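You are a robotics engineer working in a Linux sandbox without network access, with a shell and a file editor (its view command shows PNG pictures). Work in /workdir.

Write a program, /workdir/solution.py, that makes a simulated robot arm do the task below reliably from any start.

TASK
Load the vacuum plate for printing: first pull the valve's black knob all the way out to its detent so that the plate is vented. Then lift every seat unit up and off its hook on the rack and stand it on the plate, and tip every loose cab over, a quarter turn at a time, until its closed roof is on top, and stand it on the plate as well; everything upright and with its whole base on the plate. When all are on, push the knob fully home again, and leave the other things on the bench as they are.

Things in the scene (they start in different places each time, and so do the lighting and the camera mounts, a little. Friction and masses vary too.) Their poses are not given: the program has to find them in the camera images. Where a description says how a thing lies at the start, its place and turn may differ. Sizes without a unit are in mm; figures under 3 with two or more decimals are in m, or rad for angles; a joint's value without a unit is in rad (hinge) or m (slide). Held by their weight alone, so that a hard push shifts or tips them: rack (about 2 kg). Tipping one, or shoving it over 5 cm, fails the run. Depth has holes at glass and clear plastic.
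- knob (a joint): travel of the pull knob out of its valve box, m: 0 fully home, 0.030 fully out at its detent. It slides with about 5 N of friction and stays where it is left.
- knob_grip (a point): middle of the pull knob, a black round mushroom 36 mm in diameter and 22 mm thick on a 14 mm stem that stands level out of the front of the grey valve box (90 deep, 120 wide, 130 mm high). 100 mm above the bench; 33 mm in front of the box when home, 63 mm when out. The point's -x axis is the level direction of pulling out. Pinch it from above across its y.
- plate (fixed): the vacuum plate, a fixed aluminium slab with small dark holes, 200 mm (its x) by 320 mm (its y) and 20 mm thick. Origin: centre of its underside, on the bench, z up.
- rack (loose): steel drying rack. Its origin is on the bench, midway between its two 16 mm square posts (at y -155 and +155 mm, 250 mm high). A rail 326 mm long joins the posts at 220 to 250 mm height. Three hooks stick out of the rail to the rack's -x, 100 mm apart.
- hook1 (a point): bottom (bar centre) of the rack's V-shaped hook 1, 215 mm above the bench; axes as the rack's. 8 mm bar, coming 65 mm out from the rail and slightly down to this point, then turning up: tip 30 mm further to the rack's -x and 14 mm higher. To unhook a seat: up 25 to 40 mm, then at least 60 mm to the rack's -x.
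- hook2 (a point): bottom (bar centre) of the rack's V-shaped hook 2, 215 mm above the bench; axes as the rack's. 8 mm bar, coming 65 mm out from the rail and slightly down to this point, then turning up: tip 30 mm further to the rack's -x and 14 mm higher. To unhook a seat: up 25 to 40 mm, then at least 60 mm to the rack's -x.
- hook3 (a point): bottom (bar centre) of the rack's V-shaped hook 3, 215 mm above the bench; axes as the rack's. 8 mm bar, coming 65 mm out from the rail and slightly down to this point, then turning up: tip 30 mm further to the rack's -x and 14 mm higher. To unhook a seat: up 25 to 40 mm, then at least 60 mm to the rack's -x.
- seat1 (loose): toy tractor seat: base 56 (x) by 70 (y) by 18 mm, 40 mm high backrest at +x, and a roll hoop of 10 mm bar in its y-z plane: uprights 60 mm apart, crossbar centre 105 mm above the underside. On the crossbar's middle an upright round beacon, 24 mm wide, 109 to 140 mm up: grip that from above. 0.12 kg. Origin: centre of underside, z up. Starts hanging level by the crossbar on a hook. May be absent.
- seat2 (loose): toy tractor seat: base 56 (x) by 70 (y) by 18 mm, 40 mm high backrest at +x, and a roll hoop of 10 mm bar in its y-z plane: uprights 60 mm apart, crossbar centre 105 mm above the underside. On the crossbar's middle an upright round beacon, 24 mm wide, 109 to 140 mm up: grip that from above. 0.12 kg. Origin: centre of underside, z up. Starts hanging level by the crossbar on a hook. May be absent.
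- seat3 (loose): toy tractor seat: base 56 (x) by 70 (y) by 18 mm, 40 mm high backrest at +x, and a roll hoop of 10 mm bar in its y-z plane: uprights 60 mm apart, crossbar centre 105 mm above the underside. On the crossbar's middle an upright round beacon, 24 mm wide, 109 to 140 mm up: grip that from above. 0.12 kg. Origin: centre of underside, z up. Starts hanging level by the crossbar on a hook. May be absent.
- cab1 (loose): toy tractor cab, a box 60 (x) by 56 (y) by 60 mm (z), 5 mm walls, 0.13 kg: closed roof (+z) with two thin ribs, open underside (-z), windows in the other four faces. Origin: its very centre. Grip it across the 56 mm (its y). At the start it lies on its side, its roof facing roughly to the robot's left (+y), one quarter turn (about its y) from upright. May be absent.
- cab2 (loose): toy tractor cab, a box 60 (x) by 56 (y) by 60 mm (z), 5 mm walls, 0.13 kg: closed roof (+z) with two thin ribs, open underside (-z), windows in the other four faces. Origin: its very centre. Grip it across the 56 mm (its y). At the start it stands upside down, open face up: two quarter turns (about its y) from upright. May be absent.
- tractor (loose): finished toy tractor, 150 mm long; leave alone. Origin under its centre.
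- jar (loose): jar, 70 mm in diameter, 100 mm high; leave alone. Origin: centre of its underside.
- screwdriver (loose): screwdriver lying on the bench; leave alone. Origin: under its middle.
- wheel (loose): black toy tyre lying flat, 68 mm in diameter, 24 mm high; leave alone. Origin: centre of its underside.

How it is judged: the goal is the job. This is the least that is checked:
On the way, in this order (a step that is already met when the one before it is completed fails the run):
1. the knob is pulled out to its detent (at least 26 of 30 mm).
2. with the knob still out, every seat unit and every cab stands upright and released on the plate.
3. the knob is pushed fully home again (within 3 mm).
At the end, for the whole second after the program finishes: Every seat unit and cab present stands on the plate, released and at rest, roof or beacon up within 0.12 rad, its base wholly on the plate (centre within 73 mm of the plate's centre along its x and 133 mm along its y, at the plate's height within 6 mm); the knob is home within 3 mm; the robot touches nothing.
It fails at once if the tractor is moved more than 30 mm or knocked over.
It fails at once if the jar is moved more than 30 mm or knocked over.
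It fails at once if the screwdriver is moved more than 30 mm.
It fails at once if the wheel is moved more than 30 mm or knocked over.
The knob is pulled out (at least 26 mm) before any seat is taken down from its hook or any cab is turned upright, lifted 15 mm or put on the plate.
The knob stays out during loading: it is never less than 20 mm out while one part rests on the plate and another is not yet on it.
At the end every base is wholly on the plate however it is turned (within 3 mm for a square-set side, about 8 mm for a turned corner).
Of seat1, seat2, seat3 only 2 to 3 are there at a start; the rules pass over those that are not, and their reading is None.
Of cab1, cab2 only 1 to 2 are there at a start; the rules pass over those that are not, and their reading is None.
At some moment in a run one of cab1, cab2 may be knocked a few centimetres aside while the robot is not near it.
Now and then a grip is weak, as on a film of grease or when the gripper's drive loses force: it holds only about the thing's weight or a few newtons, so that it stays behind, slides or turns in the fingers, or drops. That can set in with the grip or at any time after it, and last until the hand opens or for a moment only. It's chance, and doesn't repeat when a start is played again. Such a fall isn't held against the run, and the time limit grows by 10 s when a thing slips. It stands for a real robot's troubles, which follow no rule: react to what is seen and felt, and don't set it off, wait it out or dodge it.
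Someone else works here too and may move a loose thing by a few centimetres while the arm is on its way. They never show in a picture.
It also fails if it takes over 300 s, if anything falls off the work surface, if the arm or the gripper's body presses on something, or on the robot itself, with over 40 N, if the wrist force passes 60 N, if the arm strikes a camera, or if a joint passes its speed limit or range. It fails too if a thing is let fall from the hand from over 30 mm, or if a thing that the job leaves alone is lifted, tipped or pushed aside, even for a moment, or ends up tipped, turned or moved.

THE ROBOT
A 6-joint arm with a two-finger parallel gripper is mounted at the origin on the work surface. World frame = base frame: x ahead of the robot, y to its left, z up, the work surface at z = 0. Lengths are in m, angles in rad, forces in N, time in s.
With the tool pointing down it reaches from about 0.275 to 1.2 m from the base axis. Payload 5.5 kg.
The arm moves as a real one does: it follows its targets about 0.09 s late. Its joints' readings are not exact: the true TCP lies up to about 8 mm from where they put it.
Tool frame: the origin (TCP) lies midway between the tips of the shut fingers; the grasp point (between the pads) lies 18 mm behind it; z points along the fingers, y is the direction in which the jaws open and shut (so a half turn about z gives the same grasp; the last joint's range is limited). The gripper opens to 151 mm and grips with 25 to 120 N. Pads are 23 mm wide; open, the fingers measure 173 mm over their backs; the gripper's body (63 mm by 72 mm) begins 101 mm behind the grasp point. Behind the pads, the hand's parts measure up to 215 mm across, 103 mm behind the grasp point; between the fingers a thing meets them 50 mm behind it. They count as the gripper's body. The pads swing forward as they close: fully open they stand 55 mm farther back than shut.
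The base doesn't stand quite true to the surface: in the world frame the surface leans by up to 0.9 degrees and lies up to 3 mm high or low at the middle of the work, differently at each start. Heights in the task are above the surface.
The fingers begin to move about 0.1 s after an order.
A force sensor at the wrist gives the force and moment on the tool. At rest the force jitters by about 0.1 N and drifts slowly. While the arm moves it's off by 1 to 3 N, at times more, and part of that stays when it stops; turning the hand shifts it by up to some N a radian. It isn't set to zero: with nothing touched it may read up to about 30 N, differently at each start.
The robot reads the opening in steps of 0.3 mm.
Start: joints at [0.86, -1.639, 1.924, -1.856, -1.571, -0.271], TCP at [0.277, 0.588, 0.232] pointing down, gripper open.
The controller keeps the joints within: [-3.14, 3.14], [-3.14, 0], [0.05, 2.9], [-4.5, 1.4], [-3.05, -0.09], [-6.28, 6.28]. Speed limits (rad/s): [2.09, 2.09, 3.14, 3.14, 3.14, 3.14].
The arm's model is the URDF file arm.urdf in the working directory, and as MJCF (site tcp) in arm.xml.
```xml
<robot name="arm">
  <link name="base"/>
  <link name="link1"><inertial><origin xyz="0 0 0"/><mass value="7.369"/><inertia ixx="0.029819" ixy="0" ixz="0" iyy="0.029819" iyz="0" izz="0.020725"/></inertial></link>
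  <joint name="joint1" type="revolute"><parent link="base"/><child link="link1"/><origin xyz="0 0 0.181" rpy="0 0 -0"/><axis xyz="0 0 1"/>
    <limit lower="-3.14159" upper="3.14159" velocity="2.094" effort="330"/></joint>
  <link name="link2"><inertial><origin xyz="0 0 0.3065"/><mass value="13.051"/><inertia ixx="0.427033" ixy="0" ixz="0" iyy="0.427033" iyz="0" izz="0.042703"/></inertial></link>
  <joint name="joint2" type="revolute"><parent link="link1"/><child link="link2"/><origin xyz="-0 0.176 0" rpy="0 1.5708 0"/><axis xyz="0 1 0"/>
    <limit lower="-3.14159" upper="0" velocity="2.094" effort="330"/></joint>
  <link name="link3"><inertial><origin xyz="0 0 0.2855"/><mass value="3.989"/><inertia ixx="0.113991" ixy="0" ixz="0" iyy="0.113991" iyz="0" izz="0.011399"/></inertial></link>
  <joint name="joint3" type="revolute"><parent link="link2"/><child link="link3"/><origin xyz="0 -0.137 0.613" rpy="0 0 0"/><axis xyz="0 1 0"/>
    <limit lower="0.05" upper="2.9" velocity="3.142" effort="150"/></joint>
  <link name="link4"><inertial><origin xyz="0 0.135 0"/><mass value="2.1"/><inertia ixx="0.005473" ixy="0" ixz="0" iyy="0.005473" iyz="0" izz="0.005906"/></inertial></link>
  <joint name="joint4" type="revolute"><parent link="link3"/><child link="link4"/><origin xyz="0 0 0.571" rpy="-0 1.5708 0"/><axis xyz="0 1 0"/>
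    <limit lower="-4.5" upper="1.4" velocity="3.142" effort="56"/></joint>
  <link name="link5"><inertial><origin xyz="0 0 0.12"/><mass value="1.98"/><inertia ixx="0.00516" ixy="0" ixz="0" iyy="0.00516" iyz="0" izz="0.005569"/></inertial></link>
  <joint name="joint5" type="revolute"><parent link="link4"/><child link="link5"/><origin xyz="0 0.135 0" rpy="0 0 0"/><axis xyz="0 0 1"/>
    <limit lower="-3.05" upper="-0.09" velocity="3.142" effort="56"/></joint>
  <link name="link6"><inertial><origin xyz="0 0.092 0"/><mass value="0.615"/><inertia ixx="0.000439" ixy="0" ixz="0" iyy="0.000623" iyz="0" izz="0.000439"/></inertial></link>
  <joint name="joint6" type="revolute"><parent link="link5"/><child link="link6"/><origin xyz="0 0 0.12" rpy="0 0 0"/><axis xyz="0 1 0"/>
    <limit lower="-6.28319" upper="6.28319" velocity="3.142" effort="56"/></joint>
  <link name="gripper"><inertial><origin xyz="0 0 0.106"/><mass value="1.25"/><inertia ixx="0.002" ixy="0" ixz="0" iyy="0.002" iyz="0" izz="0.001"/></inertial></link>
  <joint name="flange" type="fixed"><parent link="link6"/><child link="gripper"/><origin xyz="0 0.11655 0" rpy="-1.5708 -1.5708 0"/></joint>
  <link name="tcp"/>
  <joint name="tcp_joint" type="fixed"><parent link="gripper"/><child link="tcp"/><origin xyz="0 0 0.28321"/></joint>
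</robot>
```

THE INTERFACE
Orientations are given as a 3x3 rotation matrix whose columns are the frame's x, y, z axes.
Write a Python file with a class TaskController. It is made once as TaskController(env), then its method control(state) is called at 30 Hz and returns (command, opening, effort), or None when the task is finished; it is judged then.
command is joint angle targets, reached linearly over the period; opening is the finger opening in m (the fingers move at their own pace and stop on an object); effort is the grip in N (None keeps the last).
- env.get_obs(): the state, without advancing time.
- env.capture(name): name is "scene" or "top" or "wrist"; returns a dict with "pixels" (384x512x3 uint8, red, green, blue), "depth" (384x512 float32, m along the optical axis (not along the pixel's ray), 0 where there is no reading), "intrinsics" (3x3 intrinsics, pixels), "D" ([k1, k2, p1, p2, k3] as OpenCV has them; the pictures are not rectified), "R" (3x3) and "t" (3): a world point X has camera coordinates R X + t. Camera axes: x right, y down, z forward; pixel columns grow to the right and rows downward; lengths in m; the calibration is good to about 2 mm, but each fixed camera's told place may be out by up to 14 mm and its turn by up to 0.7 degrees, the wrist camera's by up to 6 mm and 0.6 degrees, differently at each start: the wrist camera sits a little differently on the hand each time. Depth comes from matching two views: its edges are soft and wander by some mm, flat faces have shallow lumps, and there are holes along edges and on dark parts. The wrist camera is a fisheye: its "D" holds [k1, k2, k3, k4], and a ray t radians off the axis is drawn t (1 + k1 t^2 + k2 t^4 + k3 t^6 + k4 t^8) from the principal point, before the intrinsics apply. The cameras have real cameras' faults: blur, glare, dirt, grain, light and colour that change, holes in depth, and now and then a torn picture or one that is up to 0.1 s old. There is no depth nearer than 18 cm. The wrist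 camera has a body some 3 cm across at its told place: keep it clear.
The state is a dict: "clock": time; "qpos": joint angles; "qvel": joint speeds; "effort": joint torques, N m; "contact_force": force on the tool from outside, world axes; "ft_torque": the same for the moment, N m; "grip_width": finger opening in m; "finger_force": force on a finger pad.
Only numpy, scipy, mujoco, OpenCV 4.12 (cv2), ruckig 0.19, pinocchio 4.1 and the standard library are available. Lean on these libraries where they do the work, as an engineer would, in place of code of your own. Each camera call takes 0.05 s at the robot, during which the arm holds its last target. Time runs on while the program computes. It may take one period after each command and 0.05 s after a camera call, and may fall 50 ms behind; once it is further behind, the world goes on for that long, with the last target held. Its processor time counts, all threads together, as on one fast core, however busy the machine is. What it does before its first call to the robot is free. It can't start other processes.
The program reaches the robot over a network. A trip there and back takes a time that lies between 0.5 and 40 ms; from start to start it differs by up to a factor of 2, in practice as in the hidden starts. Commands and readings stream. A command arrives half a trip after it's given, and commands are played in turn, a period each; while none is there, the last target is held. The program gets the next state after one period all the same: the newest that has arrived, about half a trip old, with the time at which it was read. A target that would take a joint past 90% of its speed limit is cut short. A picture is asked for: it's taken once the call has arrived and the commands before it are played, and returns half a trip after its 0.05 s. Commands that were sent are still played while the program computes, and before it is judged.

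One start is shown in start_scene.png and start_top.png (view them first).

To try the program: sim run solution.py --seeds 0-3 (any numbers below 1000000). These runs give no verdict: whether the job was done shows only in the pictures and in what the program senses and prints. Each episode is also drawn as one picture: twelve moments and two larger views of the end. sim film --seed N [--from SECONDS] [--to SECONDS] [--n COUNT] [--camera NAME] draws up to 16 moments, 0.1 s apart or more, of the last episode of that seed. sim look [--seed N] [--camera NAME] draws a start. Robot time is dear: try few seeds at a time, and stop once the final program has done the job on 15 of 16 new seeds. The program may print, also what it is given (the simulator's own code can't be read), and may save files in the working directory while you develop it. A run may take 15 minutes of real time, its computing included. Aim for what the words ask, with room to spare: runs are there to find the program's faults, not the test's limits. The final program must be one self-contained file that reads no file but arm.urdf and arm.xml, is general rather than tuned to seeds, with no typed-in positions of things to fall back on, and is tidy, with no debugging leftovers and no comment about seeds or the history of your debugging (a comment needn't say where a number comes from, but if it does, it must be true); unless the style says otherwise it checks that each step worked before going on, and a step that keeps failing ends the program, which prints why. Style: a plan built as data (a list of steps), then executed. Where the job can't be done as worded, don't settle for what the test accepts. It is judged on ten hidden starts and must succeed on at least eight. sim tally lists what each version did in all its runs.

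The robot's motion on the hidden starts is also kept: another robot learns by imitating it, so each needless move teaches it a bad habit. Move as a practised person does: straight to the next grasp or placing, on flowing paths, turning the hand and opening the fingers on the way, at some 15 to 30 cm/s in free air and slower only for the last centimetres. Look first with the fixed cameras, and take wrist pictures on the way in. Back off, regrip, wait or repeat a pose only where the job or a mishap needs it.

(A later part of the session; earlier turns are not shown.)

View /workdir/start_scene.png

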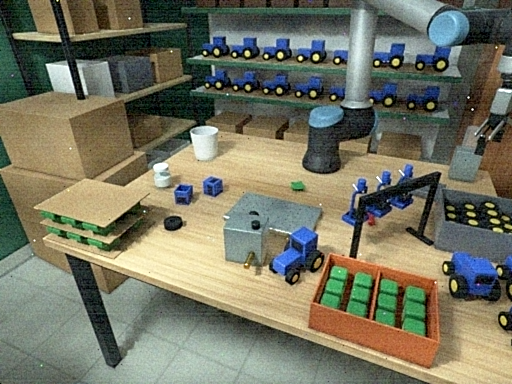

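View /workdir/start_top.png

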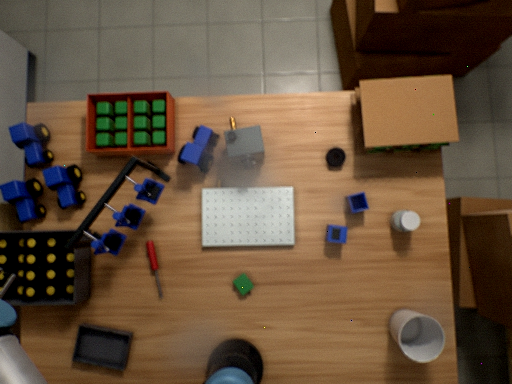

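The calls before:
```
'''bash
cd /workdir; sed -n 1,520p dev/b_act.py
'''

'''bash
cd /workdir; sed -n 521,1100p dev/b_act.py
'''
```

```text


# ---------------------------------------------------------------- the hand among the things

def hand_frame(pose):
    """The tool's axes at the grasp point."""
    return Frame(rot_z(pose[3]) @ rot_y(pose[4]) * [1, -1, -1], pose[:3])


def hand_spheres(opening):
    """The hand as rows (x, y, z, radius) about the grasp point."""
    y, z = opening / 2, -pad_swing(opening)
    rows = [(0, 0, -0.135 - 0.045 * k, 0.046) for k in range(4)]
    rows += [(0.05, -0.011, -0.21, 0.03), (0.0915, -0.022, -0.205, 0.028)]
    rows += [(0, 0, -0.32, 0.06), (0, 0, -WRIST_BEHIND_GRASP, 0.1)]
    for side, x in itertools.product((-1, 1), (-1, 1)):
        rows += [(x * 0.006, side * (y + 0.0055), z + k, 0.0065) for k in (0.012, 0.0, -0.012)]
        rows += [(x * 0.006, side * (y + 0.012), z - 0.028, 0.009)]
        knuckle, root = np.array([y + 0.022, z - 0.052]), np.array([0.022, -0.13])
        rows += [(x * 0.009, side * across, back, 0.013) for across, back in np.linspace(knuckle, root, 5)]
    return np.array(rows)


def set_at(poses, points):
    """Points given about the grasp point, carried to each of the hand poses."""
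    poses = np.atleast_2d(poses)
    angles = np.column_stack([poses[:, 3], poses[:, 4], np.full(len(poses), np.pi)])
    return points @ Rotation.from_euler("ZYX", angles).as_matrix().transpose(0, 2, 1) + poses[:, None, :3]


def wrist_of(poses):
    """For each hand pose: the wrist's centre, the first joint's angle, the fifth joint's
    axis, and the room that is left to the edge of the arm's comfortable reach."""
    grasp, centre = set_at(poses, np.array([[0, 0, 0], [0, 0, -WRIST_BEHIND_GRASP]])).transpose(1, 0, 2)
    radius = length(centre[:, :2])
    swing = heading(centre.T) - np.arcsin(np.minimum(ARM_OFFSET / radius, 1))
    across = np.column_stack([-np.sin(swing), np.cos(swing), np.zeros(len(swing))])
    axis = np.cross(across, grasp - centre)
    axis /= length(axis)[:, None]
    forearm_end = centre + WRIST_LINK * axis - ARM_OFFSET * across - SHOULDER_HEIGHT * UP
    room = np.min([radius - 0.26, length(forearm_end) - 0.2, 1.1 - length(forearm_end)], axis=0)
    return centre, swing, axis, room


def shifted(pose, shift):
    return pose + np.append(shift, [0, 0])


def nearest_yaw(yaw, present):
    yaw = present + wrap(yaw - present)
    return yaw - np.sign(yaw) * 2 * np.pi if abs(yaw) > MAX_YAW else yaw


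class Scene:
    """What is on the bench, as far as it has been seen."""

    def __init__(self, view):
        self.plate = find_slab(view.at_height(PLATE_TOP, 0.008), PLATE_SIZE)
        self.valve = find_valve(view)
        self.rack = find_rack(view)
        for name in ("plate", "valve", "rack"):
            if getattr(self, name) is None:
                raise Mishap(f"the {name} is not to be seen")
        self.knob_travel = 0.0
        self.parts = self._find_cabs(view) + self._find_seats(view)
        self.rack_points = thinned(RACK.skin, 2500)
        self.clutter = cKDTree(self._clutter(view))
        self.strangers = np.empty((0, 3))

    def _find_cabs(self, view):
        blue = view.cloud[(view.cloud[:, 3] > BLUE) & (view.cloud[:, 0] > 0.2)]
        blue = blue[blue[:, 3] > 0.4 * np.percentile(blue[:, 3], 75)]
        tall = blue[blue[:, 2] > 0.08]
        cabs = []
        for patch in clusters(blue[blue[:, 2] < 0.08], 80):
            centre = np.percentile(patch[:, :3], [2, 98], axis=0).mean(axis=0)
            apart = np.sum(length(tall[:, :2] - centre[:2]) < 0.08) < 10
            if apart and np.ptp(patch[:, :2], axis=0).max() < 0.11 and np.percentile(patch[:, 2], 95) > 0.034:
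                cloud = self.raised(view.around(centre, 0.052))
                score, frame = recognise_cab(view, cloud, self.support, CAB_STARTS)
                DBG(f'survey cab {score:.2f}')
                if score > 0.35:
                    cabs.append(Part(f"cab {len(cabs) + 1}", CAB, frame))
        if not cabs:
            raise Mishap("no cab is to be seen")
        return cabs

    def _find_seats(self, view):
        seats = []
        for place in self.rack.out(HANGING_PLACES):
            heights = view.around(place, 0.04)[:, 2]
            if np.sum(np.abs(heights - place[2] - 0.025) < 0.02) > 50:
                _, frame = recognise_hanging(view, place + UP * SEAT_HEIGHT, heading(self.rack.R[:, 0]))
                seats.append(Part(f"seat {len(seats) + 1}", SEAT, Frame(frame.R, place)))
        return seats

    def _clutter(self, view):
        """Points on all that is neither a part nor the rack, with walls down to the bench."""
        cloud = self.raised(view.cloud)
        cloud = cloud[(cloud[:, 4] > 0) & (cloud[:, 2] > 0.009) & (cloud[:, 2] < 0.2)]
        points = cloud[(length(cloud[:, :2]) < 1.1) & (cloud[:, 0] > 0), :3]
        points = points[~self.near_known(points, None, 0.02) | (VALVE.distance(self.valve.into(points)) < 0.005)]
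        cell = 0.008
        _, origin, cells = raster(points, cell, 2 * cell, 1)
        top, count = np.zeros(cells.max(axis=0) + 3), np.zeros(cells.max(axis=0) + 3)
        np.maximum.at(top, tuple(cells.T), points[:, 2])
        np.add.at(count, tuple(cells.T), 1)
        top[ndimage.uniform_filter(count, 3) < 0.8] = 0
        foot = ndimage.minimum_filter(top, 3)
        layers = []
        for drop in np.arange(0, 0.2, 0.012):
            wall = (top > 0) & (top - drop >= foot)
            layers.append(np.column_stack([origin + cell * np.argwhere(wall), top[wall] - drop]))
        return np.vstack(layers)

    @property
    def knob(self):
        return self.valve @ Frame(rot_y(QUARTER), KNOB_HOME - [self.knob_travel, 0, 0])

    def plate_margin(self, points):
        return plate_margin(self.plate, points)

    def knob_grasp(self, travel):
        """The hand's pose for pinching the knob when it is this far out."""
        point = self.valve.out(KNOB_HOME - [travel, 0, pad_swing(KNOB_WIDTH)])
        return np.append(point, [heading(self.valve.R[:, 0]), 0.0])

    def room_at_knob(self, points):
        """How far the points stay from the hand when it comes down on the pulled knob."""
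        hand = hand_spheres(KNOB_OPENING)
        centres = hand_frame(self.knob_grasp(KNOB_TRAVEL)).out(hand[:, :3])
        offsets = points[:, None] - centres
        offsets[..., 2] = np.minimum(offsets[..., 2], 0)
        return np.min(length(offsets) - hand[:, 3])

    def support(self, points):
        return np.where(self.plate_margin(points) > 0, PLATE_TOP, 0.0)

    def loaded(self, part):
        """Whether the part stands upright, its whole base on the plate and clear of the knob."""
        points = part.frame.out(part.shape.outline)
        return (not part.lost and not part.doubtful and part.frame.R[2, 2] > np.cos(0.15)
                and abs(points[:, 2].min() - PLATE_TOP) < 0.008 and self.plate_margin(points).min() > 0.005
                and self.room_at_knob(points) > 0)

    def raised(self, cloud):
        """The points that belong to neither the bench nor the plate."""
        floor = np.where(self.plate_margin(cloud[:, :3]) > -0.008, PLATE_TOP, 0.0)
        return cloud[(cloud[:, 2] > floor + 0.007) | (cloud[:, 3] > 2 * BLUE)]

    def near_known(self, points, but, reach):
        """Which points lie on the rack, on the knob or on a part other than `but`."""
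        near = np.zeros(len(points), bool)
        known = [(part.shape, part.frame) for part in self.parts if part is not but and not part.lost]
        for shape, frame in known + [(RACK, self.rack), (KNOB, self.knob)]:
            local = frame.into(points)
            close = np.all((local > shape.skin.min(axis=0) - reach) & (local < shape.skin.max(axis=0) + reach), axis=1)
            near[close] |= shape.distance(local[close]) < reach
        return near

    def unexplained(self, cloud, but):
        """The points that nothing known accounts for, leaving the part `but` aside."""
        cloud = self.raised(cloud)
        cloud = cloud[~self.near_known(cloud[:, :3], but, 0.009)]
        return cloud[np.isinf(self.clutter.query(cloud[:, :3], distance_upper_bound=0.009)[0])]

    def locate(self, view, part, radius, trust=0.0):
        """The frame of a part that rests within the radius of where it was, or None.

        Its former way of resting is kept unless another fits better by more than `trust`.
        """
        cloud = self.raised(view.around(part.middle, radius))
        cloud = cloud[cloud[:, 2] < PLATE_TOP + (0.085 if part.shape is CAB else 0.155)]
        cloud = self.unexplained(thinned(cloud, int(3000 * (radius / 0.12) ** 1.5)), part)
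        patches = [patch for patch in clusters(cloud, 60, cell=0.005)
                   if np.ptp(patch[:, :2], axis=0).max() > 0.04 and np.percentile(patch[:, 3], 85) > BLUE / 2
                   and np.median(self.clutter.query(thinned(patch, 30)[:, :3])[0]) > 0.016]
        patches.sort(key=lambda patch: (0.05 + length(patch[:, :2].mean(axis=0) - part.middle[:2])) / len(patch))
        recognise = recognise_cab if part.shape is CAB else recognise_seat
        for patch in patches[:2]:
            score, frame = recognise(view, patch, self.support)
            if trust:
                shift = (frame.out(part.shape.middle) - part.middle) * [1, 1, 0]
                starts = [part.frame.turned(rot_z(turn), part.middle).moved(k * shift)
                          for turn in (0, -0.5, 0.5) for k in (0, 1)]
                kept = best_fit(view, patch, part.shape, starts, LEVEL)
                if kept[0] > score - trust:
                    score, frame = kept
            DBG(f'locate {part.name} {score:.2f} n {len(patch)} d {(frame.p - part.frame.p).round(3)} up {frame.R[:, 2].round(1)}')
            if score > 0.4 and view.bears_out(part.shape, frame):
                return frame
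        return None

    def confirm(self, view, part, freedoms=LEVEL):
        """The part's frame, adjusted, if the view shows it resting about as it is thought to."""
        cloud = thinned(self.raised(view.around(part.middle, 0.052 if part.shape is CAB else 0.11)), 2500)
        cloud = self.unexplained(cloud[part.shape.distance(part.frame.into(cloud[:, :3])) < 0.022], part)
        if len(cloud) < 60:
            return None
        score, frame = best_fit(view, cloud, part.shape, [part.frame], freedoms)
        DBG(f"confirm {part.name} {score:.2f} n {len(cloud)} d {(frame.p - part.frame.p).round(4)}")
        close = length(frame.p - part.frame.p) < 0.012
        return frame if score > 0.45 and close and view.bears_out(part.shape, frame) else None

    def locate_hanging(self, view, part):
        """The frame of a seat on its hook, or None; the rack is followed if it has been moved."""
        rail = self.rack.R[:, 0]
        beacons = find_beacons(view.around(part.frame.p, 0.09))
        for beacon in sorted(beacons, key=lambda top: length(top[:2] - part.frame.p[:2]))[:2]:
            score, frame = recognise_hanging(view, beacon, heading(rail))
            DBG(f'hanging {part.name} {score:.2f} d {(frame.p - part.frame.p).round(3)}')
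            if score < 0.45 or length(frame.p[:2] - part.frame.p[:2]) > 0.07:
                continue
            cloud = view.around(frame.p, 0.25)
            cloud = cloud[(cloud[:, 2] > 0.2) & (cloud[:, 2] < 0.26) & (cloud[:, 4] > 0)]
            rack = self.rack.moved((frame.p - part.frame.p) * [1, 1, 0])
            cloud = cloud[np.abs(rack.into(cloud[:, :3])[:, 0]) < 0.035]
            if len(cloud) > 100:
                rack = settle(view, cloud, RACK, rack, LEVEL)
            for seat in self.parts:
                if seat.hanging:
                    seat.frame = rack @ self.rack.inverse() @ seat.frame
            self.rack = rack
            return frame
        return None

    def note_strangers(self, view, centre):
        """Keep as obstacles what this view shows to have come near since the survey."""
        cloud = view.around(centre, 0.22)
        cloud = self.unexplained(thinned(cloud[(cloud[:, 4] > 0) & (cloud[:, 2] > 0.015)], 2500), None)
        self.strangers = np.vstack([np.empty((0, 3))] + [patch[:, :3] for patch in clusters(cloud, 60)])

    def surroundings(self, but=None):
        """A function that gives the clearance of spheres at each of some hand poses."""
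        points = [self.rack.out(self.rack_points), self.strangers, self.knob.out(KNOB.skin)]
        points += [part.frame.out(part.shape.skin[::2]) for part in self.parts if part is not but and not part.lost]
        trees = [self.clutter, cKDTree(np.vstack(points), balanced_tree=False)]

        def clearance(poses, spheres, floor=True):
            centres = set_at(poses, spheres[:, :3])
            gaps = [tree.query(centres, distance_upper_bound=0.14)[0] for tree in trees]
            outside = np.maximum(-self.plate_margin(centres), 0)
            ground = np.minimum(centres[..., 2], np.hypot(outside, np.maximum(centres[..., 2] - PLATE_TOP, 0)))
            gap = np.min(gaps + [ground + (0 if floor else 0.01)], axis=0) - spheres[:, 3]
            return np.minimum(gap.min(axis=1), wrist_of(poses)[3])

        return clearance


def find_valve(view):
    """The valve box's frame, with its -x out along the knob, or None."""
    top = view.at_height(VALVE_TOP + 0.004, 0.013)
    frame = find_slab(top[(top[:, 3] < 2 * BLUE) & (top[:, 0] > 0.2)], VALVE_SIZE)
    if frame is None:
        return None
    local = frame.into(view.around(frame.p, 0.12)[:, :3])
    sides = [np.sum(np.all(np.abs(local - KNOB_HOME * [side, 1, 1] - [side * 0.008, 0, 0.008])
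                           < [0.02, 0.02, 0.016], axis=1)) for side in (1, -1)]
    forward = sides[0] > sides[1] if abs(sides[0] - sides[1]) > 20 else frame.R[:, 0] @ frame.p > 0
    return frame if forward else frame.turned(rot_z(np.pi), frame.p)


def find_knob(view, valve):
    """The middle of the knob in the valve box's frame, or None if it has too little depth."""
    cloud = view.around(valve.out(KNOB_HOME), 0.07)
    local = valve.into(cloud[:, :3])
    off_axis = length(local[:, 1:] - KNOB_HOME[1:])
    head = (off_axis > 0.011) & (off_axis < 0.022) & (local[:, 2] > 0.1) & (local[:, 0] < -0.058) & (cloud[:, 4] > 0)
    if head.sum() < 60:
        return None
    back_face = np.percentile(local[head, 0], 96)
    start = valve @ Frame(rot_y(QUARTER), np.array([back_face - KNOB.halves[0, 2], 0, KNOB_HOME[2]]))
    score, frame = best_fit(view, cloud[head], KNOB, [start], np.array([[*valve.R[:, 1], 0, 0, 0]]))
    return valve.into(frame.p) if score > 0.6 else None


def slipped_frames(shape, frame, hand, cloud):
    """Where a held part may have got to by turning and sliding between the pads."""
    reach = np.pi if shape is CAB else 0.9
    for angle in np.arange(-reach, reach, np.pi / 12):
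        turned = frame.turned(cv2.Rodrigues(hand.R[:, 1] * angle)[0], hand.p)
        if shape is SEAT:
            yield from (turned.moved(-slide * turned.R[:, 2]) for slide in (0, 0.01, 0.02))
            continue
        low, high = np.percentile(turned.into(cloud[:, :3]), [2, 98], axis=0)
        in_plane = np.abs(hand.R[:, 1] @ turned.R) < 0.5
        for shift in set(itertools.product(*zip((low + 0.03) * in_plane, (high - 0.03) * in_plane))):
            yield turned.moved(turned.R @ shift)


# ---------------------------------------------------------------- grasps and places

Grasp = namedtuple("Grasp", "pose width opening standoff")

ROOMY = 0.012      # clearance that is looked for
TIGHT = 0.002      # least clearance that is accepted
JAW_ROOM = 0.024   # how much wider than a thing the fingers open


def first_clear(options, clearance_of):
    """Of (cost, option) pairs, the option that is best once crowding is counted, or None."""
    best, least = None, np.inf
    for cost, option in sorted(options, key=lambda pair: pair[0])[:250]:
        if cost >= least:
            break
        clearance = clearance_of(option)
        cost += 300 * max(ROOMY - clearance, 0)
        if clearance > TIGHT and cost < least:
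            best, least = option, cost
    return best


def righting_turn(frame, yaw):
    """The change of pitch, for a hand at this yaw, that brings the frame's z upright."""
    x, _, z = rot_z(-yaw) @ frame.R[:, 2]
    return wrap(-np.arctan2(x, z) - QUARTER) + QUARTER


def grasp_options(part, present):
    """(cost, grasp) for each way to take the part; to tip it, the hand leans half the turn back."""
    frame = part.frame
    if part.shape is CAB:
        jaws = [(frame.R[:, 1], 0.056, 0), (frame.R[:, 0], 0.060, 2.5)]
    elif part.turns == 0:
        spins = [0] if part.hanging else np.arange(4) * np.pi / 4
        jaws = [(rot_z(spin) @ frame.R[:, 1], BEACON_WIDTH, 0.5 * (spin > 0)) for spin in spins]
    else:
        jaws = [(np.cross(frame.R[:, 2], UP), BEACON_WIDTH, 0)]

    for (axis, width, penalty), side in itertools.product(jaws, (1, -1)):
        if abs(axis[2]) > 0.6:
            continue
        yaw = nearest_yaw(heading(side * axis) - QUARTER, present[3])
        turn = righting_turn(frame, yaw)
        turn -= QUARTER * (turn > 1.4 * QUARTER)
        if abs(turn) < 0.4:
            tilts = [(pitch, 3 * abs(pitch)) for pitch in (0, 0.2, -0.2, 0.45, -0.45, 0.75, -0.75)]
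        else:
            tilts = [(lean - turn / 2, 3 * abs(lean) + 1.5 * (turn < 0))
                     for lean in (0, 0.1, -0.1, 0.2, -0.2, -0.3, -0.39)]
            tilts = [(pitch, cost) for pitch, cost in tilts
                     if all(PITCH_RANGE[0] + 0.02 < end < PITCH_RANGE[1] - 0.02 for end in (pitch, pitch + turn))]
            tilts += [(pitch, 8 + abs(pitch)) for pitch in (0, 0.3, -0.3)]    # only to move it into the open
        for (pitch, cost), room in itertools.product(tilts, (JAW_ROOM, 0.6 * JAW_ROOM)):
            ahead = hand_frame(np.array([0, 0, 0, yaw, pitch])).R[:, 2]
            if part.shape is CAB:
                pads, standoff = frame.p - 0.003 * ahead, 0.095
            else:
                square_on = np.clip(-ahead @ frame.R[:, 2], 0, 1)
                pads, standoff = frame.out(UP * (0.128 + 0.005 * square_on)), 0.08
                pads[2] = max(pads[2], 0.028)
            pose = np.append(pads + pad_swing(width) * ahead, [yaw, pitch])
            cost += penalty + 0.6 * abs(yaw - present[3]) + 0.2 * max(abs(yaw) - 2.5, 0) + 0.5 * (room < JAW_ROOM)
            yield cost, Grasp(pose, width, width + room, standoff)


def choose_grasp(scene, part, present):
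    clearance = scene.surroundings(but=part)

    def clearance_of(grasp):
        back = -hand_frame(grasp.pose).R[:, 2] * grasp.standoff
        poses = [shifted(grasp.pose, share * back) for share in (0, 0.3, 0.65, 1)]
        return clearance(poses, hand_spheres(grasp.opening), floor=False).min()

    return first_clear(grasp_options(part, present), clearance_of)


def release_opening(grasp, final):
    """Just off the part among its neighbours on the plate; wide if the hand is to swing round it."""
    return grasp.width + 0.015 if final and grasp.width > BEACON_WIDTH else grasp.opening


def setting_pitch(part, pose):
    """The pitch at which the held part is to be set down, and whether it is upright then."""
    turn = righting_turn(part.frame, pose[3])
    for quarters in (0, 1, -1, 2):
        pitch = pose[4] + turn - quarters * QUARTER
        if PITCH_RANGE[0] < pitch < PITCH_RANGE[1]:
            return pitch, quarters == 0
    return pose[4], False


def plate_spots(scene, part):
    """(cost, point) for places on the plate: three rows, with the cabs farthest from the rack."""
    side = np.sign(scene.plate.into(scene.rack.p)[1])
    tips = scene.plate.into(scene.rack.out(HOOK_TIPS))
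    near = np.clip(np.min(side * tips[:, 1]) - 0.055, 0.05, 0.095)
    far = max(near - 0.175, -0.1)
    pair = np.array([0.045, -0.045]) * np.sign(scene.plate.into(scene.valve.p)[0])    # the valve's side first
    middle = [(x, (far + near) / 2) for x in ([0] if len(scene.parts) < 4 else pair)]
    if part.shape is SEAT:
        slots = middle + [(x, near) for x in ([0] if len(scene.parts) < 5 else pair)]
    elif any(other.shape is CAB and other is not part and not scene.loaded(other) for other in scene.parts):
        slots = middle
    else:
        slots = [(0, far)] + middle
    spots = [(0.3 * rank, slot) for rank, slot in enumerate(slots)]
    spots += [(2 + 8 * min(np.hypot(x - u, y - v) for u, v in slots), (x, y))
              for x in np.linspace(-0.05, 0.05, 5) for y in np.linspace(-0.11, 0.11, 11)]
    return [(cost, scene.plate.out(np.array([x, y * side, PLATE_TOP]))) for cost, (x, y) in spots]


def bench_spots(scene, part):
    """(cost, point) for places near the part on which it would rest flat."""
    spots = []
    for x, y in itertools.product(np.linspace(-0.12, 0.12, 7), repeat=2):
        point = part.middle * [1, 1, 0] + [x, y, 0]
        if abs(scene.plate_margin(point)) > (0.05 if part.shape is CAB else 0.09):
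            spots.append((12 * np.hypot(x, y), point + UP * scene.support(point)))
    return spots


def setting_pose(part, grip, point, yaw, pitch):
    """The hand pose that rests the held part, at `grip` in the hand, on the point."""
    pose = np.array([0, 0, 0, yaw, pitch])
    outline = (hand_frame(pose) @ grip).out(part.shape.outline)
    low, high = outline.min(axis=0), outline.max(axis=0)
    return shifted(pose, point - np.append((low + high)[:2] / 2, low[2]))


def choose_place(scene, part, grip, grasp, present):
    """(point, hand pose) to set the held part down: on the plate if it can come upright there."""
    pitch, upright = setting_pitch(part, present)
    clearance = scene.surroundings(but=part)
    load = np.column_stack([grip.out(part.shape.outline), np.zeros(len(part.shape.outline))])
    frame = hand_frame(np.append(present[:4], pitch)) @ grip
    next_pitch = 0.0 if upright else -np.sign(righting_turn(frame, present[3])) * QUARTER / 2
    others = np.array([other.middle for other in scene.parts if other is not part and not other.lost] + [10 * UP])
    others = others[others[:, 2] < 0.12]

    def best_of(spots, yaws, final):
        hand = hand_spheres(release_opening(grasp, final))

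        def clearance_of(option):
            pose = setting_pose(part, grip, *option, pitch)
            above = [shifted(pose, UP * height) for height in (0.009, 0.04, 0.075)]
            regrips = [] if final else [np.append(pose[:4], tilt) for tilt in (0, next_pitch)]
            room = clearance([pose] + above[1:] + regrips, hand, floor=False).min()
            if room > TIGHT:
                room = min(room, clearance(above, load, floor=False).min() - 0.006)
            points = set_at(pose, load[:, :3])[0]
            if final and room > TIGHT:
                room = min(room, scene.plate_margin(points).min() - 0.008, scene.room_at_knob(points) - 0.005)
            return room

        free = [(cost, point) for cost, point in spots if np.all(length(others[:, :2] - point[:2]) > 0.066)]
        return first_clear([(cost + 0.8 * abs(yaw - present[3]), (point, yaw)) for cost, point in free
                            for yaw in yaws if abs(yaw) < MAX_YAW], clearance_of)

    square = present[3] + wrap(heading(scene.plate.R[:, 0]) - heading(frame.R[:, 0]), QUARTER)
    choice = best_of(plate_spots(scene, part), square + QUARTER * np.arange(-2, 3), True) if upright else None
    choice = choice or best_of(bench_spots(scene, part), present[3] + np.array([0, -0.4, 0.4, -0.8, 0.8, -1.5, 1.5]), False)
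    return None if choice is None else (choice[0], setting_pose(part, grip, *choice, pitch))


# ---------------------------------------------------------------- motion

CRUISE = 0.30          # m/s in free air
NEAR = 0.12            # m/s for the last centimetres
CREEP = 0.012          # m/s where a stiff contact is expected
ACCELERATION = 0.8
PATH_MARGIN = 0.025


def rounded(corners):
    """Closely spaced points along a polyline whose corners are rounded off."""
    points = [corners[0]]
    for point in corners[1:]:
        if length(point - points[-1]) > 1e-4:
            points.append(point)
    t = np.linspace(0, 1, 24)[:, None]
    curve = [points[0][None]]
    for before, corner, after in zip(points, points[1:], points[2:]):
        entry, leave = (corner + (end - corner) * min(0.5, 0.16 / length(end - corner)) for end in (before, after))
        curve.append((1 - t) ** 2 * entry + 2 * t * (1 - t) * corner + t ** 2 * leave)
    curve = np.vstack(curve + [corners[-1][None]])
    along = np.append(0, np.cumsum(length(np.diff(curve, axis=0))))
    even = np.linspace(0, along[-1], 200)
    return np.column_stack([np.interp(even, along, column) for column in curve.T]), even


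def lay_path(start, goal, via=(), turn_after=0.0, turn_before=0.0):
    """Hand poses from start to goal round the via points, turning the hand on the way."""
    points, along = rounded([start[:3], *via, goal[:3]])
    total = max(along[-1], 1e-6)
    first, last = min(turn_after / total, 0.25), 1 - min(turn_before / total, 0.6)
    share = np.clip((np.linspace(0, 1, len(points)) - first) / (last - first), 0, 1)
    share = share * share * (3 - 2 * share)
    return np.column_stack([points, start[3:] + share[:, None] * (goal[3:] - start[3:])])


def route(start, leave, enter, goal, clearance, spheres):
    """The lowest clear path that leaves by the shifts `leave` and comes in along `enter`."""
    out = [start[:3] + shift for shift in leave]
    high_start, high_end = out[-1], goal[:3] + 1.35 * enter
    fixed = 0.7 * length(np.diff([start[:3], *out], axis=0)).sum(), 0.6 * length(enter)
    best, best_slack = None, -np.inf
    for level in min(high_start[2], high_end[2]) + np.array([0, 2, 4, 6, 9, 12, 15, 18, 22, 26, 31]) / 100:
        crest = [np.append(point[:2], max(point[2], level)) for point in (high_start, high_end)]
        via = [*out, *crest, high_end, goal[:3] + 0.65 * enter]
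        poses = lay_path(start, goal, via, min(fixed[0], 0.06), 1.1 * length(enter))
        along = np.append(0, np.cumsum(length(np.diff(poses[:, :3], axis=0))))
        free = np.minimum(along - fixed[0], along[-1] - along - fixed[1])
        checked = thinned(np.flatnonzero(free >= min(0, free.max())), 12 + int(along[-1] / 0.03))
        gaps = clearance(poses[checked], spheres)
        slack = np.min(gaps - np.clip(0.004 + 0.1 * free[checked], 0, PATH_MARGIN))
        if slack > best_slack + 0.002:
            best, best_slack = poses, slack
        if slack > 0:
            break
    if best_slack < -0.015:
        raise Mishap("there is no clear way for the hand")
    return best


class Track:
    """Plays a path: brisk in free air, slower in bends, at its ends and before a contact."""

    def __init__(self, poses, slow_start=0.0, slow_end=0.0, creep=0.0, speed=CRUISE, moving=0.0):
        steps = np.diff(poses, axis=0)
```

```text
        centre, swing, axis = (np.diff(values, axis=0) for values in wrist_of(poses)[:3])
        effort = 1e-7 + np.max([length(steps * [1, 1, 1, 0.17, 0.22]), 0.6 * length(centre),
                                0.25 * np.abs(swing), 0.2 * length(axis)], axis=0)
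        effort = np.append(0, np.cumsum(effort))
        even = np.linspace(0, effort[-1], 20 + int(effort[-1] / 0.001))
        self.poses = np.column_stack([np.interp(even, effort, column) for column in poses.T])
        along = np.append(0, np.cumsum(length(np.diff(self.poses[:, :3], axis=0))))
        self.left = along[-1] - along

        bend = ndimage.gaussian_filter1d(np.gradient(self.poses[:, :3], even, axis=0), 6 * 0.001 / even[1],
                                         axis=0, order=1, mode="nearest") / even[1]
        limit = np.minimum(speed, np.sqrt(1.0 / (length(bend) + 1e-6)))
        limit[(along < slow_start) | (self.left < slow_end)] = np.minimum(
            NEAR, limit[(along < slow_start) | (self.left < slow_end)])
        limit[self.left < creep] = CREEP
        ramp = 2 * ACCELERATION * even
        squared = np.minimum(np.minimum.accumulate(limit ** 2 - ramp) + ramp,
                             np.minimum.accumulate((limit ** 2 + ramp)[::-1])[::-1] - ramp)
        self.speeds = np.sqrt(np.maximum(squared, CREEP ** 2))
        self.times = np.append(0, np.cumsum(even[1] / self.speeds[1:]))

        self.clock = ruckig.Ruckig(1, PERIOD)
        self.now, self.next = ruckig.InputParameter(1), ruckig.OutputParameter(1)
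        self.now.current_velocity = [min(moving / self.speeds[0], 1.0)]
        self.now.target_position = [self.times[-1]]
        self.now.max_velocity, self.now.max_acceleration, self.now.max_jerk = [1.0], [4.0], [40.0]
        self.finished = False

    def _at(self, values):
        return np.interp(self.now.current_position[0], self.times, values)

    @property
    def distance_left(self):
        return self._at(self.left)

    @property
    def speed(self):
        return self._at(self.speeds) * self.now.current_velocity[0]

    def brake(self):
        self.now.control_interface = ruckig.ControlInterface.Velocity

    def advance(self):
        self.finished = self.clock.update(self.now, self.next) != ruckig.Result.Working
        self.next.pass_to_input(self.now)
        return np.array([self._at(column) for column in self.poses.T])


class Kinematics:
    def __init__(self):
        self.model = mujoco.MjModel.from_xml_path("arm.xml")
        self.data = mujoco.MjData(self.model)

    def forward(self, joints):
        """The TCP's frame."""
        self.data.qpos[:] = joints
        mujoco.mj_kinematics(self.model, self.data)
        return Frame(self.data.site_xmat[0].reshape(3, 3).copy(), self.data.site_xpos[0].copy())

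    def inverse(self, tcp, joints):
        """The joint angles for a TCP frame close to that of the given ones."""
        jacobian = np.zeros((6, 6))
        for _ in range(3):
            now = self.forward(joints)
            mujoco.mj_comPos(self.model, self.data)
            mujoco.mj_jacSite(self.model, self.data, jacobian[:3], jacobian[3:], 0)
            error = np.append(tcp.p - now.p, Rotation.from_matrix(tcp.R @ now.R.T).as_rotvec())
            joints = joints + np.linalg.solve(jacobian, error)
        return np.clip(joints, self.model.jnt_range[:, 0] + 0.02, self.model.jnt_range[:, 1] - 0.02)


class Robot:
    """The arm, hand and cameras in the bench frame. Its generators yield one command a period."""

    def __init__(self, env):
        self.env, self.kinematics = env, Kinematics()
        self.lenses, self.camera_shifts = {}, {"top": np.zeros(3), "scene": np.zeros(3)}
        self.pad_offsets = []
        self.shift, self.bench = np.zeros(3), np.zeros(3)    # base frame less bench frame; bench plane
        self.state = self.joints = self.pose = self.opening = self.mount = self.rest_force = None
        self.track = self.held_width = self.plate = None
        self.faltered = False

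    def start(self, state):
        self.state, self.joints, self.opening = state, np.array(state["qpos"]), state["grip_width"]
        self.rest_force = np.array(state["contact_force"])
        self.pose = self.measured_pose()

    def _to_base(self, point):
        return self.shift + UP * (self.bench[:2] @ point[:2] + self.bench[2])

    def measured_pose(self):
        tcp = self.kinematics.forward(self.state["qpos"])
        point = tcp.p - GRASP_BEHIND_TCP * tcp.R[:, 2]
        yaw = heading(tcp.R[:, 1]) + QUARTER
        yaw = wrap(yaw) if self.pose is None else self.pose[3] + wrap(yaw - self.pose[3])
        x, _, z = rot_z(-yaw) @ tcp.R[:, 2]
        return np.append(point - self._to_base(point), [yaw, np.arctan2(-x, -z)])

    def bench_change(self, view, near):
        return view.bench_at(near) - self.bench[:2] @ near[:2] - self.bench[2]

    def register(self, view, near, shift=np.zeros(3)):
        """Take the bench's height near a place from a wrist view, and move the frame by `shift`."""
        change = self.bench_change(view, near)
        self.bench[2] += change
        self.shift = self.shift + shift
        self.pose = shifted(self.pose, -shift - UP * change)
        self.track = None

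    def look(self, name, count=1):
        shots = [self.env.capture(name) for _ in range(count)]
        shot = merged(shots) if count > 1 else shots[0]
        if name not in self.lenses:
            self.lenses[name] = Lens(shot)
        camera = Frame(np.array(shot["R"]), np.array(shot["t"])).inverse()
        if name != "wrist":
            view = View(shot, self.lenses[name], camera.moved(self.camera_shifts[name]), self.plate)
            hand = hand_spheres(self.state["grip_width"])
            view.cut_out(hand_frame(self.measured_pose()).out(hand[:, :3]), hand[:, 3] + 0.012)
            return view
        if self.mount is None:
            self.mount = camera.inverse() @ self.kinematics.forward(self.state["qpos"])
        return self._wrist_view(shot, self.lenses[name], camera)

    def _wrist_view(self, shot, lens, camera):
        """The view corrected by where the pads appear in it, and with the fingers cut out."""
        width = self.state["grip_width"]
        depth = np.array(shot["depth"])
        close = np.nonzero((depth > 0) & (depth < 0.27))
        points = self.mount.into(lens.rays[close] * depth[close][:, None])
        if 0.045 < width < 0.11 and self.held_width is None and abs(width - self.opening) < 0.001:
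            offset = pad_offset(points, width)
            if offset is not None:
                self.pad_offsets.append(offset)
        offset = np.median(self.pad_offsets, axis=0) if self.pad_offsets else np.zeros(3)
        x, y, z = (points - offset).T
        finger = (np.abs(x) < 0.026) & (np.abs(np.abs(y) - width / 2 - 0.02) < 0.022) & (z < 0.012 - pad_swing(width))
        depth[close[0][finger], close[1][finger]] = 0
        tcp = camera @ self.mount
        view = View(dict(shot, depth=depth), lens, camera.moved(-tcp.R @ offset - self.shift), self.plate)
        grasp_point = tcp.p - GRASP_BEHIND_TCP * tcp.R[:, 2] - self.shift
        view.hand = Frame(tcp.R, grasp_point - UP * view.bench_at(grasp_point))
        return view

    @property
    def force(self):
        """The force on the tool over what it has read lately."""
        return self.state["contact_force"] - self.rest_force

    def follow(self, poses, **pace):
        self.track = Track(poses, **pace)

    def tick(self, settle=0.08):
        """One period: move on along the track, if any. `settle` is how fast the force's zero follows."""
        if self.track is not None:
            self.pose = self.track.advance()
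            if self.track.finished:
                self.track = None
        hand = hand_frame(self.pose)
        tcp = hand.moved(self._to_base(hand.p) + GRASP_BEHIND_TCP * hand.R[:, 2])
        self.joints = self.kinematics.inverse(tcp, self.joints)
        self.rest_force += settle * self.force
        yield self.joints, self.opening, GRIP

    def wait(self, seconds):
        for _ in range(round(seconds / PERIOD)):
            yield from self.tick()

    def halt(self):
        if self.track is not None:
            self.track.brake()
        while self.track is not None:
            yield from self.tick()

    def yield_to_contact(self, relief):
        """Stop where the arm is, which is short of its last target, and ease off by `relief`."""
        self.track = None
        self.pose = shifted(self.measured_pose(), relief * self.force / length(self.force))

    @property
    def slipped(self):
        return self.held_width is not None and self.state["grip_width"] < self.held_width - 0.005

    @property
    def grip_is_weak(self):
        return self.state["finger_force"] < 0.4 * GRIP

    @property
    def supported(self):
        return self.force[2] > 3.0

    def run(self, until=0.0, stop=None):
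        """Go on until that far from the track's end, or until `stop` holds; say whether it did."""
        while self.track is not None and (not until or self.track.distance_left > until):
            yield from self.tick(settle=0.08 if stop is None else 0.03)
            if self.slipped:
                raise Mishap("it slipped out of the fingers")
            if stop is not None and stop():
                return True
            if self.held_width is not None and self.grip_is_weak and not self.faltered:
                self.faltered = True
                raise Mishap("the grip faltered")
            if length(self.force) > 11:
                self.yield_to_contact(0.002)
                yield from self.wait(0.2)
                raise Mishap("the hand met something")
        return False

    def give_way(self, free):
        """Move a little with the force, along the directions that the matrix `free` keeps."""
        force = free @ self.force
        force *= max(1 - 1.5 / max(length(force), 1e-9), 0)
        self.pose = shifted(self.pose, np.clip(force * 1.0e-5, -0.0003, 0.0003))

    def close(self, width, free=None):
        """Shut the fingers on a thing of about this width, giving way along `free` if it is fixed."""
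        self.opening = 0.0
        widths = deque(maxlen=3)
        for _ in range(45):
            yield from self.tick(settle=0.0)
            if free is not None:
                self.give_way(free)
            widths.append(self.state["grip_width"])
            stalled = len(widths) == 3 and np.ptp(widths) < 0.0004 and widths[-1] < width + 0.007
            if stalled and (free is None or length(free @ self.force) < 12):
                break
        if abs(widths[-1] - width) > 0.007:
            raise Mishap(f"the fingers shut to {widths[-1] * 1000:.0f} mm, not {width * 1000:.0f} mm")
        if self.grip_is_weak:
            raise Mishap("the grip is weak")
        self.held_width, self.faltered = widths[-1], False

    def release(self, opening):
        self.opening, self.held_width = opening, None
        for _ in range(25):
            yield from self.tick(settle=0.3)
            if self.state["grip_width"] > opening - 0.005:
                return
        raise Mishap("the fingers do not open")


# ---------------------------------------------------------------- the job

Step = namedtuple("Step", "action part turns", defaults=(None, None))    # turns: still needed after it

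MAX_SETBACKS = 6
TIME_LIMIT = 280.0


class TaskController:
    def __init__(self, env):
        self.robot = Robot(env)
        self.scene = self.program = None
        self.leave = [0.05 * UP]      # shifts by which the hand has to leave its present place
        self.held = self.grip = self.grasp = None
        self.just_taken = False
        self.knob_state = "home"
        self.knob_view = None         # gives the bench's height as the arm finds it at the knob

    def control(self, state):
        if self.program is None:
            self.robot.start(state)
            self.program = self.execute()
        self.robot.state = state
        return next(self.program, None)

    def say(self, text):
        print(f"{self.robot.state['clock']:6.1f} s  {text}")

    def build_plan(self):
        """The steps that lead from the present state of things to the finished job."""
        scene = self.scene
        if scene is None:
            return [Step("survey")]
        todo = sorted((part for part in scene.parts if part is self.held or not scene.loaded(part)), key=self.rank)
        plan = [Step("pull_knob")] if todo and self.knob_state != "out" else []
        for part in todo:
            if part.lost:
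                return plan + [Step("find", part)]
            for turns in range(max(part.turns, 1) - 1, -1, -1):
                if part is not self.held or plan:
                    plan.append(Step("pick", part))
                plan.append(Step("put_down", part, turns))
        if todo or self.knob_state != "home":
            plan += [Step("check_plate"), Step("push_knob")]
        return plan + [Step("withdraw")]

    def rank(self, part):
        """Cabs go before seats, whose hoops would be in the way of the tilted hand."""
        if part is self.held or part.lost:
            return (0, part.lost, 0, 0)
        blocked = not part.hanging and choose_grasp(self.scene, part, self.robot.pose) is None
        start = self.scene.plate.p if part.hanging else self.scene.knob.p
        return (1 + blocked, part.hanging, part.shape is SEAT, length(part.middle - start))

    def execute(self):
        setbacks = Counter()
        plan = deque(self.build_plan())
        while plan:
            step = plan.popleft()
            title = step.action.replace("_", " ") + (f": {step.part.name}" if step.part else "")
            self.say(title)
            try:
                yield from getattr(self, step.action)(*filter(None, [step.part]))
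                if step.turns is not None and step.turns != step.part.turns:
                    raise Mishap(f"it now needs {step.part.turns} more quarter turns, not {step.turns}")
            except Mishap as mishap:
                self.say(f"{title}: {mishap}")
                yield from self.robot.halt()
                setbacks[title] += 1
                if setbacks[title] >= MAX_SETBACKS or self.robot.state["clock"] > TIME_LIMIT:
                    self.say(f"giving up: '{title}' has failed {setbacks[title]} times, last because {mishap}")
                    return
                if self.held is not None and self.robot.slipped:
                    self.held.lost, self.held = True, None
                    self.robot.held_width, self.leave = None, [0.02 * UP]
                plan.clear()
            if not plan and (step.action != "withdraw" or not self.finished):
                plan.extend(self.build_plan())
        self.say("done")

    @property
    def finished(self):
        return self.knob_state == "home" and all(self.scene.loaded(part) for part in self.scene.parts)

    # ---- moving about

    def head_for(self, goal, enter, opening):
        """Start along a clear path that comes in to the goal from `enter` away."""
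        robot = self.robot
        spheres = hand_spheres(min(max(opening, robot.state["grip_width"]), 0.1))
        if self.held is not None:
            load = self.grip.out(self.held.shape.outline)
            spheres = np.vstack([spheres, np.column_stack([load, np.zeros(len(load))])])
        poses = route(robot.pose, self.leave, enter, goal, self.scene.surroundings(but=self.held), spheres)
        robot.follow(poses, slow_start=0.4 * length(self.leave[0]), slow_end=length(enter))
        self.leave = [0.02 * UP]

    def come_in(self, goal, enter, speed, **pace):
        """Bend the rest of the approach to a corrected goal; `speed` is the hand's present one."""
        start = self.robot.pose
        line = enter / length(enter)
        height = (start[:3] - goal[:3]) @ line
        straight = min(0.6 * length(enter), 0.75 * height)
        via = [start[:3] - 0.1 * (height - straight) * line]
        via += [goal[:3] + share * straight * line for share in (1.1, 0.7)]
        self.robot.follow(lay_path(start, goal, via, 0.0, straight), speed=NEAR, moving=speed, **pace)

    def sight(self, measure, near):
        """Take wrist pictures, without stopping, until `measure` makes something of one.

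        An old picture shows the bench too low while the hand descends, so a picture
        in which the bench is lower than expected is weighed against a second.
        """
        robot = self.robot
        for _ in range(3):
            view = robot.look("wrist")
            yield from robot.tick()
            DBG(f"bench change {1000 * robot.bench_change(view, near):.1f}")
            if robot.bench_change(view, near) < -0.004:
                view = max(view, robot.look("wrist"), key=lambda candidate: candidate.bench_at(near))
                DBG(f"bench change {1000 * robot.bench_change(view, near):.1f}")
                yield from robot.tick()
            result = measure(view)
            yield from robot.tick()
            if result is not None:
                return view, result, 0.0 if robot.track is None else robot.track.speed
            yield from robot.halt()
        return view, None, 0.0

    # ---- the steps

    def survey(self):
        """Find everything with the fixed cameras."""
        robot = self.robot
        robot.look("wrist")
        top = robot.look("top", 3)
        scene = Scene(top)
        side = robot.look("scene")
        valve = find_valve(side)
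        if valve is not None and length(valve.p - scene.valve.p) < 0.06:
            robot.camera_shifts["scene"] = scene.valve.p - valve.p
        robot.bench[:2] = (top.bench[:2] + side.bench[:2]) / 2
        robot.bench[2] = -robot.bench[:2] @ scene.plate.p[:2]
        robot.pose = robot.measured_pose()
        self.scene, robot.plate = scene, scene.plate
        self.say("found " + ", ".join(f"{part.name} ({part.turns} turns)" for part in scene.parts))
        yield from ()

    def measure_valve(self, view):
        """(box, knob in the box's frame or None) as this wrist view has them, or None."""
        cloud = view.around(self.scene.valve.p, 0.125)
        top = cloud[(np.abs(cloud[:, 2] - VALVE_TOP - 0.004) < 0.011) & (cloud[:, 3] < 2 * BLUE)]
        valve = find_slab(top, VALVE_SIZE, cell=0.003)
        if valve is None:
            return None
        if valve.R[:, 0] @ self.scene.valve.R[:, 0] < 0:
            valve = valve.turned(rot_z(np.pi), valve.p)
        gap = VALVE.distance(valve.into(cloud[:, :3]))
        rim = np.abs(valve.into(cloud[:, :3])[:, :2]) > VALVE_SIZE / 2 - 0.004
        valve = settle(view, cloud[(np.abs(gap) < 0.005) & rim.any(axis=1) & (cloud[:, 2] > 0.02)], VALVE, valve, LEVEL)
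        return valve, find_knob(view, valve)

    def take_knob(self):
        """Bring the fingers round the knob. Its box is the landmark that ties the arm to the top camera."""
        robot, scene = self.robot, self.scene
        enter = 0.1 * UP
        if self.knob_view is not None:
            robot.register(self.knob_view, scene.knob.p)
        self.head_for(scene.knob_grasp(scene.knob_travel), enter, KNOB_OPENING)
        yield from robot.run(until=robot.track.distance_left - 0.03)
        robot.opening = KNOB_OPENING
        if self.knob_state != "out":
            yield from robot.run(until=length(enter))
            view, seen, speed = yield from self.sight(self.measure_valve, scene.knob.p)
            if seen is None:
                raise Mishap("the wrist camera does not see the valve box")
            valve, knob = seen
            robot.register(view, valve.p, valve.p - scene.valve.p)
            scene.valve = Frame(valve.R, scene.valve.p)
            if knob is not None and self.knob_state == "unknown":
                scene.knob_travel = float(np.clip(KNOB_HOME[0] - knob[0], 0, KNOB_TRAVEL))
            self.come_in(scene.knob_grasp(scene.knob_travel), enter, speed)
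        self.leave = [0.06 * UP]
        yield from robot.run()

    def centre_on_knob(self):
        """The knob is fixed and the arm is stiff: make sure, at rest, that it is midway between the pads."""
        robot, scene = self.robot, self.scene
        view = self.knob_view = robot.look("wrist")
        knob = find_knob(view, scene.valve)
        if knob is None:
            return
        error = (scene.valve.out(knob) - scene.knob.p) * [1, 1, 0]
        DBG(f"knob error {error.round(4)} bench {robot.bench_change(view, scene.knob.p):.4f}")
        robot.register(view, scene.knob.p, error)
        goal = scene.knob_grasp(scene.knob_travel)
        x, y, z = np.abs(scene.valve.R.T @ (goal[:3] - robot.pose[:3]))
        if y > 0.0012 or max(x, z) > 0.004:
            robot.follow(lay_path(robot.pose, goal))
            yield from robot.run()

    def slide_knob(self, target):
        """Grip the knob, slide it until its end stop is felt, let go and see where it is."""
        robot, scene = self.robot, self.scene
        axis = scene.valve.R[:, 0] * (-1 if target else 1)
        sideways = np.eye(3) - np.outer(axis, axis)
        to_go = abs(target - scene.knob_travel)
        yield from self.centre_on_knob()
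        self.knob_state = "unknown"
        try:
            yield from robot.close(KNOB_WIDTH, sideways)
            DBG(f'knob closed, F {robot.force.round(1)}')
            start, speed, stopped = robot.measured_pose()[:3], 0.0, False
            while not stopped and not robot.slipped:
                left = to_go - (robot.pose[:3] - start) @ axis
                if left < -0.007:
                    break
                speed = min(speed + 0.3 * PERIOD, 0.06, np.sqrt(0.009 ** 2 + 0.4 * max(left - 0.001, 0)))
                robot.pose = shifted(robot.pose, speed * PERIOD * axis)
                robot.give_way(sideways)
                yield from robot.tick(settle=0.0)
                stopped = -robot.force @ axis > (13 if left < 0.003 else 30)
            robot.pose = robot.measured_pose()
            moved = (robot.pose[:3] - start) @ axis
            scene.knob_travel = float(np.clip(scene.knob_travel + (moved if target else -moved), 0, KNOB_TRAVEL))
        finally:
            robot.opening, robot.held_width = KNOB_OPENING, None
        yield from robot.release(KNOB_OPENING)
        knob = find_knob(robot.look("wrist"), scene.valve)
        travel = None if knob is None else KNOB_HOME[0] - knob[0]
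        self.say(f"knob moved {moved * 1000:.1f} mm" + (", end stop felt" if stopped else "")
                 + ("" if travel is None else f", seen {travel * 1000:.1f} mm out"))
        seen_short = travel is not None and (target - travel if target else travel) > 0.004
        if not stopped or moved < to_go - 0.003 or seen_short:
            raise Mishap("the knob is not at its end stop")
        scene.knob_travel, self.knob_state = target, "out" if target else "home"

    def pull_knob(self):
        yield from self.take_knob()
        yield from self.slide_knob(KNOB_TRAVEL)

    def push_knob(self):
        yield from self.take_knob()
        self.inspect_plate()
        yield from self.slide_knob(0.0)

    def measure_part(self, view, part):
        if part.hanging:
            return self.scene.locate_hanging(view, part)
        if part.shape is SEAT:
            return self.scene.confirm(view, part, FREE) or self.scene.locate(view, part, 0.16)
        return self.scene.locate(view, part, 0.13)

    def pick(self, part):
        """Take hold of the part, after a wrist picture on the way in."""
        robot, scene = self.robot, self.scene
        grasp = self.grasp_for(part)
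        enter = -hand_frame(grasp.pose).R[:, 2] * grasp.standoff
        between_fingers = length(grasp.pose[:3] - robot.pose[:3]) < 0.02 and abs(grasp.pose[3] - robot.pose[3]) < 0.12
        if between_fingers:
            robot.follow(lay_path(robot.pose, grasp.pose))
            yield from robot.run()
        else:
            self.head_for(grasp.pose, enter, grasp.opening)
            yield from robot.run(until=robot.track.distance_left - 0.03)
            robot.opening = grasp.opening
            yield from robot.run(until=grasp.standoff)
            view, frame, speed = yield from self.sight(lambda view: self.measure_part(view, part), part.middle)
            if frame is None:
                part.lost = True
                raise Mishap("it is no longer there")
            part.frame, part.doubtful = frame, False
            if scene.loaded(part):
                raise Mishap("it stands on the plate after all")
            scene.note_strangers(view, part.middle)
            yield from robot.tick()
            planned, grasp = grasp, self.grasp_for(part, grasp.pose)
            if np.abs(grasp.pose - planned.pose)[3:].max() > 0.6:
                yield from robot.halt()
            robot.register(view, part.middle)
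            enter = -hand_frame(grasp.pose).R[:, 2] * grasp.standoff
            robot.opening = grasp.opening
            if np.abs(grasp.pose - planned.pose)[3:].max() > 0.6:
                self.leave = [0.01 * UP]
                self.head_for(grasp.pose, enter, grasp.opening)
            else:
                self.come_in(grasp.pose, enter, speed)
            self.leave = [0.5 * enter]
            yield from robot.run()

        robot.opening = 0.0
        yield from robot.tick()
        disturbed = self.review_plate(["top"])
        try:
            yield from robot.close(grasp.width)
        except Mishap:
            yield from robot.release(grasp.opening)
            part.lost = True
            raise
        self.take_up(part, grasp)
        if disturbed:
            raise Mishap(f"{disturbed[0].name} is no longer in its place on the plate")

    def grasp_for(self, part, present=None):
        grasp = choose_grasp(self.scene, part, self.robot.pose if present is None else present)
        if grasp is None:
            part.lost = True
            raise Mishap("there is no room for the hand round it")
        return grasp

    def take_up(self, part, grasp):
        """Note the part as held: the pads have centred it and squared it to themselves."""
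        hand = hand_frame(self.robot.pose)
        grip = hand.inverse() @ part.frame
        if part.shape is CAB:
            across = grip.R[:, np.abs(grip.R[1]).argmax()]
            squaring = Rotation.align_vectors([0, np.sign(across[1]), 0], across)[0].as_matrix()
            grip = Frame(squaring @ grip.R, grip.p * [1, 0, 1])
        self.held, self.grip, self.grasp, self.just_taken = part, grip, grasp, True

    def way_out(self, part, lift):
        """The shifts that take the held part off its support, or up and off its hook."""
        rack = self.scene.rack
        x, y, z = rack.into(part.frame.p) - HANGING_PLACES[1]
        if not (part.hanging and -0.045 < x < 0.05 and abs(y) < 0.14):
            return [max(min(lift, 0.2 - part.middle[2]), 0.005) * UP]
        return [max(0.037 - z, 0.001) * UP - (x + distance) * (distance > 0) * rack.R[:, 0]
                for distance in (0, 0.046, 0.08)]

    def measure_grip(self, view):
        """Where the held part sits in the hand, or None."""
        part = self.held
        frame = view.hand @ self.grip
        cloud = view.around(frame.out(part.shape.middle), 0.085)
        cloud = cloud[(cloud[:, 2] > frame.out(part.shape.outline)[:, 2].min() - 0.035)]
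        cloud = self.scene.unexplained(thinned(cloud, 2000), part)
        cloud = cloud[np.abs(view.hand.into(cloud[:, :3])[:, 1]) < (0.032 if part.shape is CAB else 0.045)]
        if len(cloud) < 80:
```

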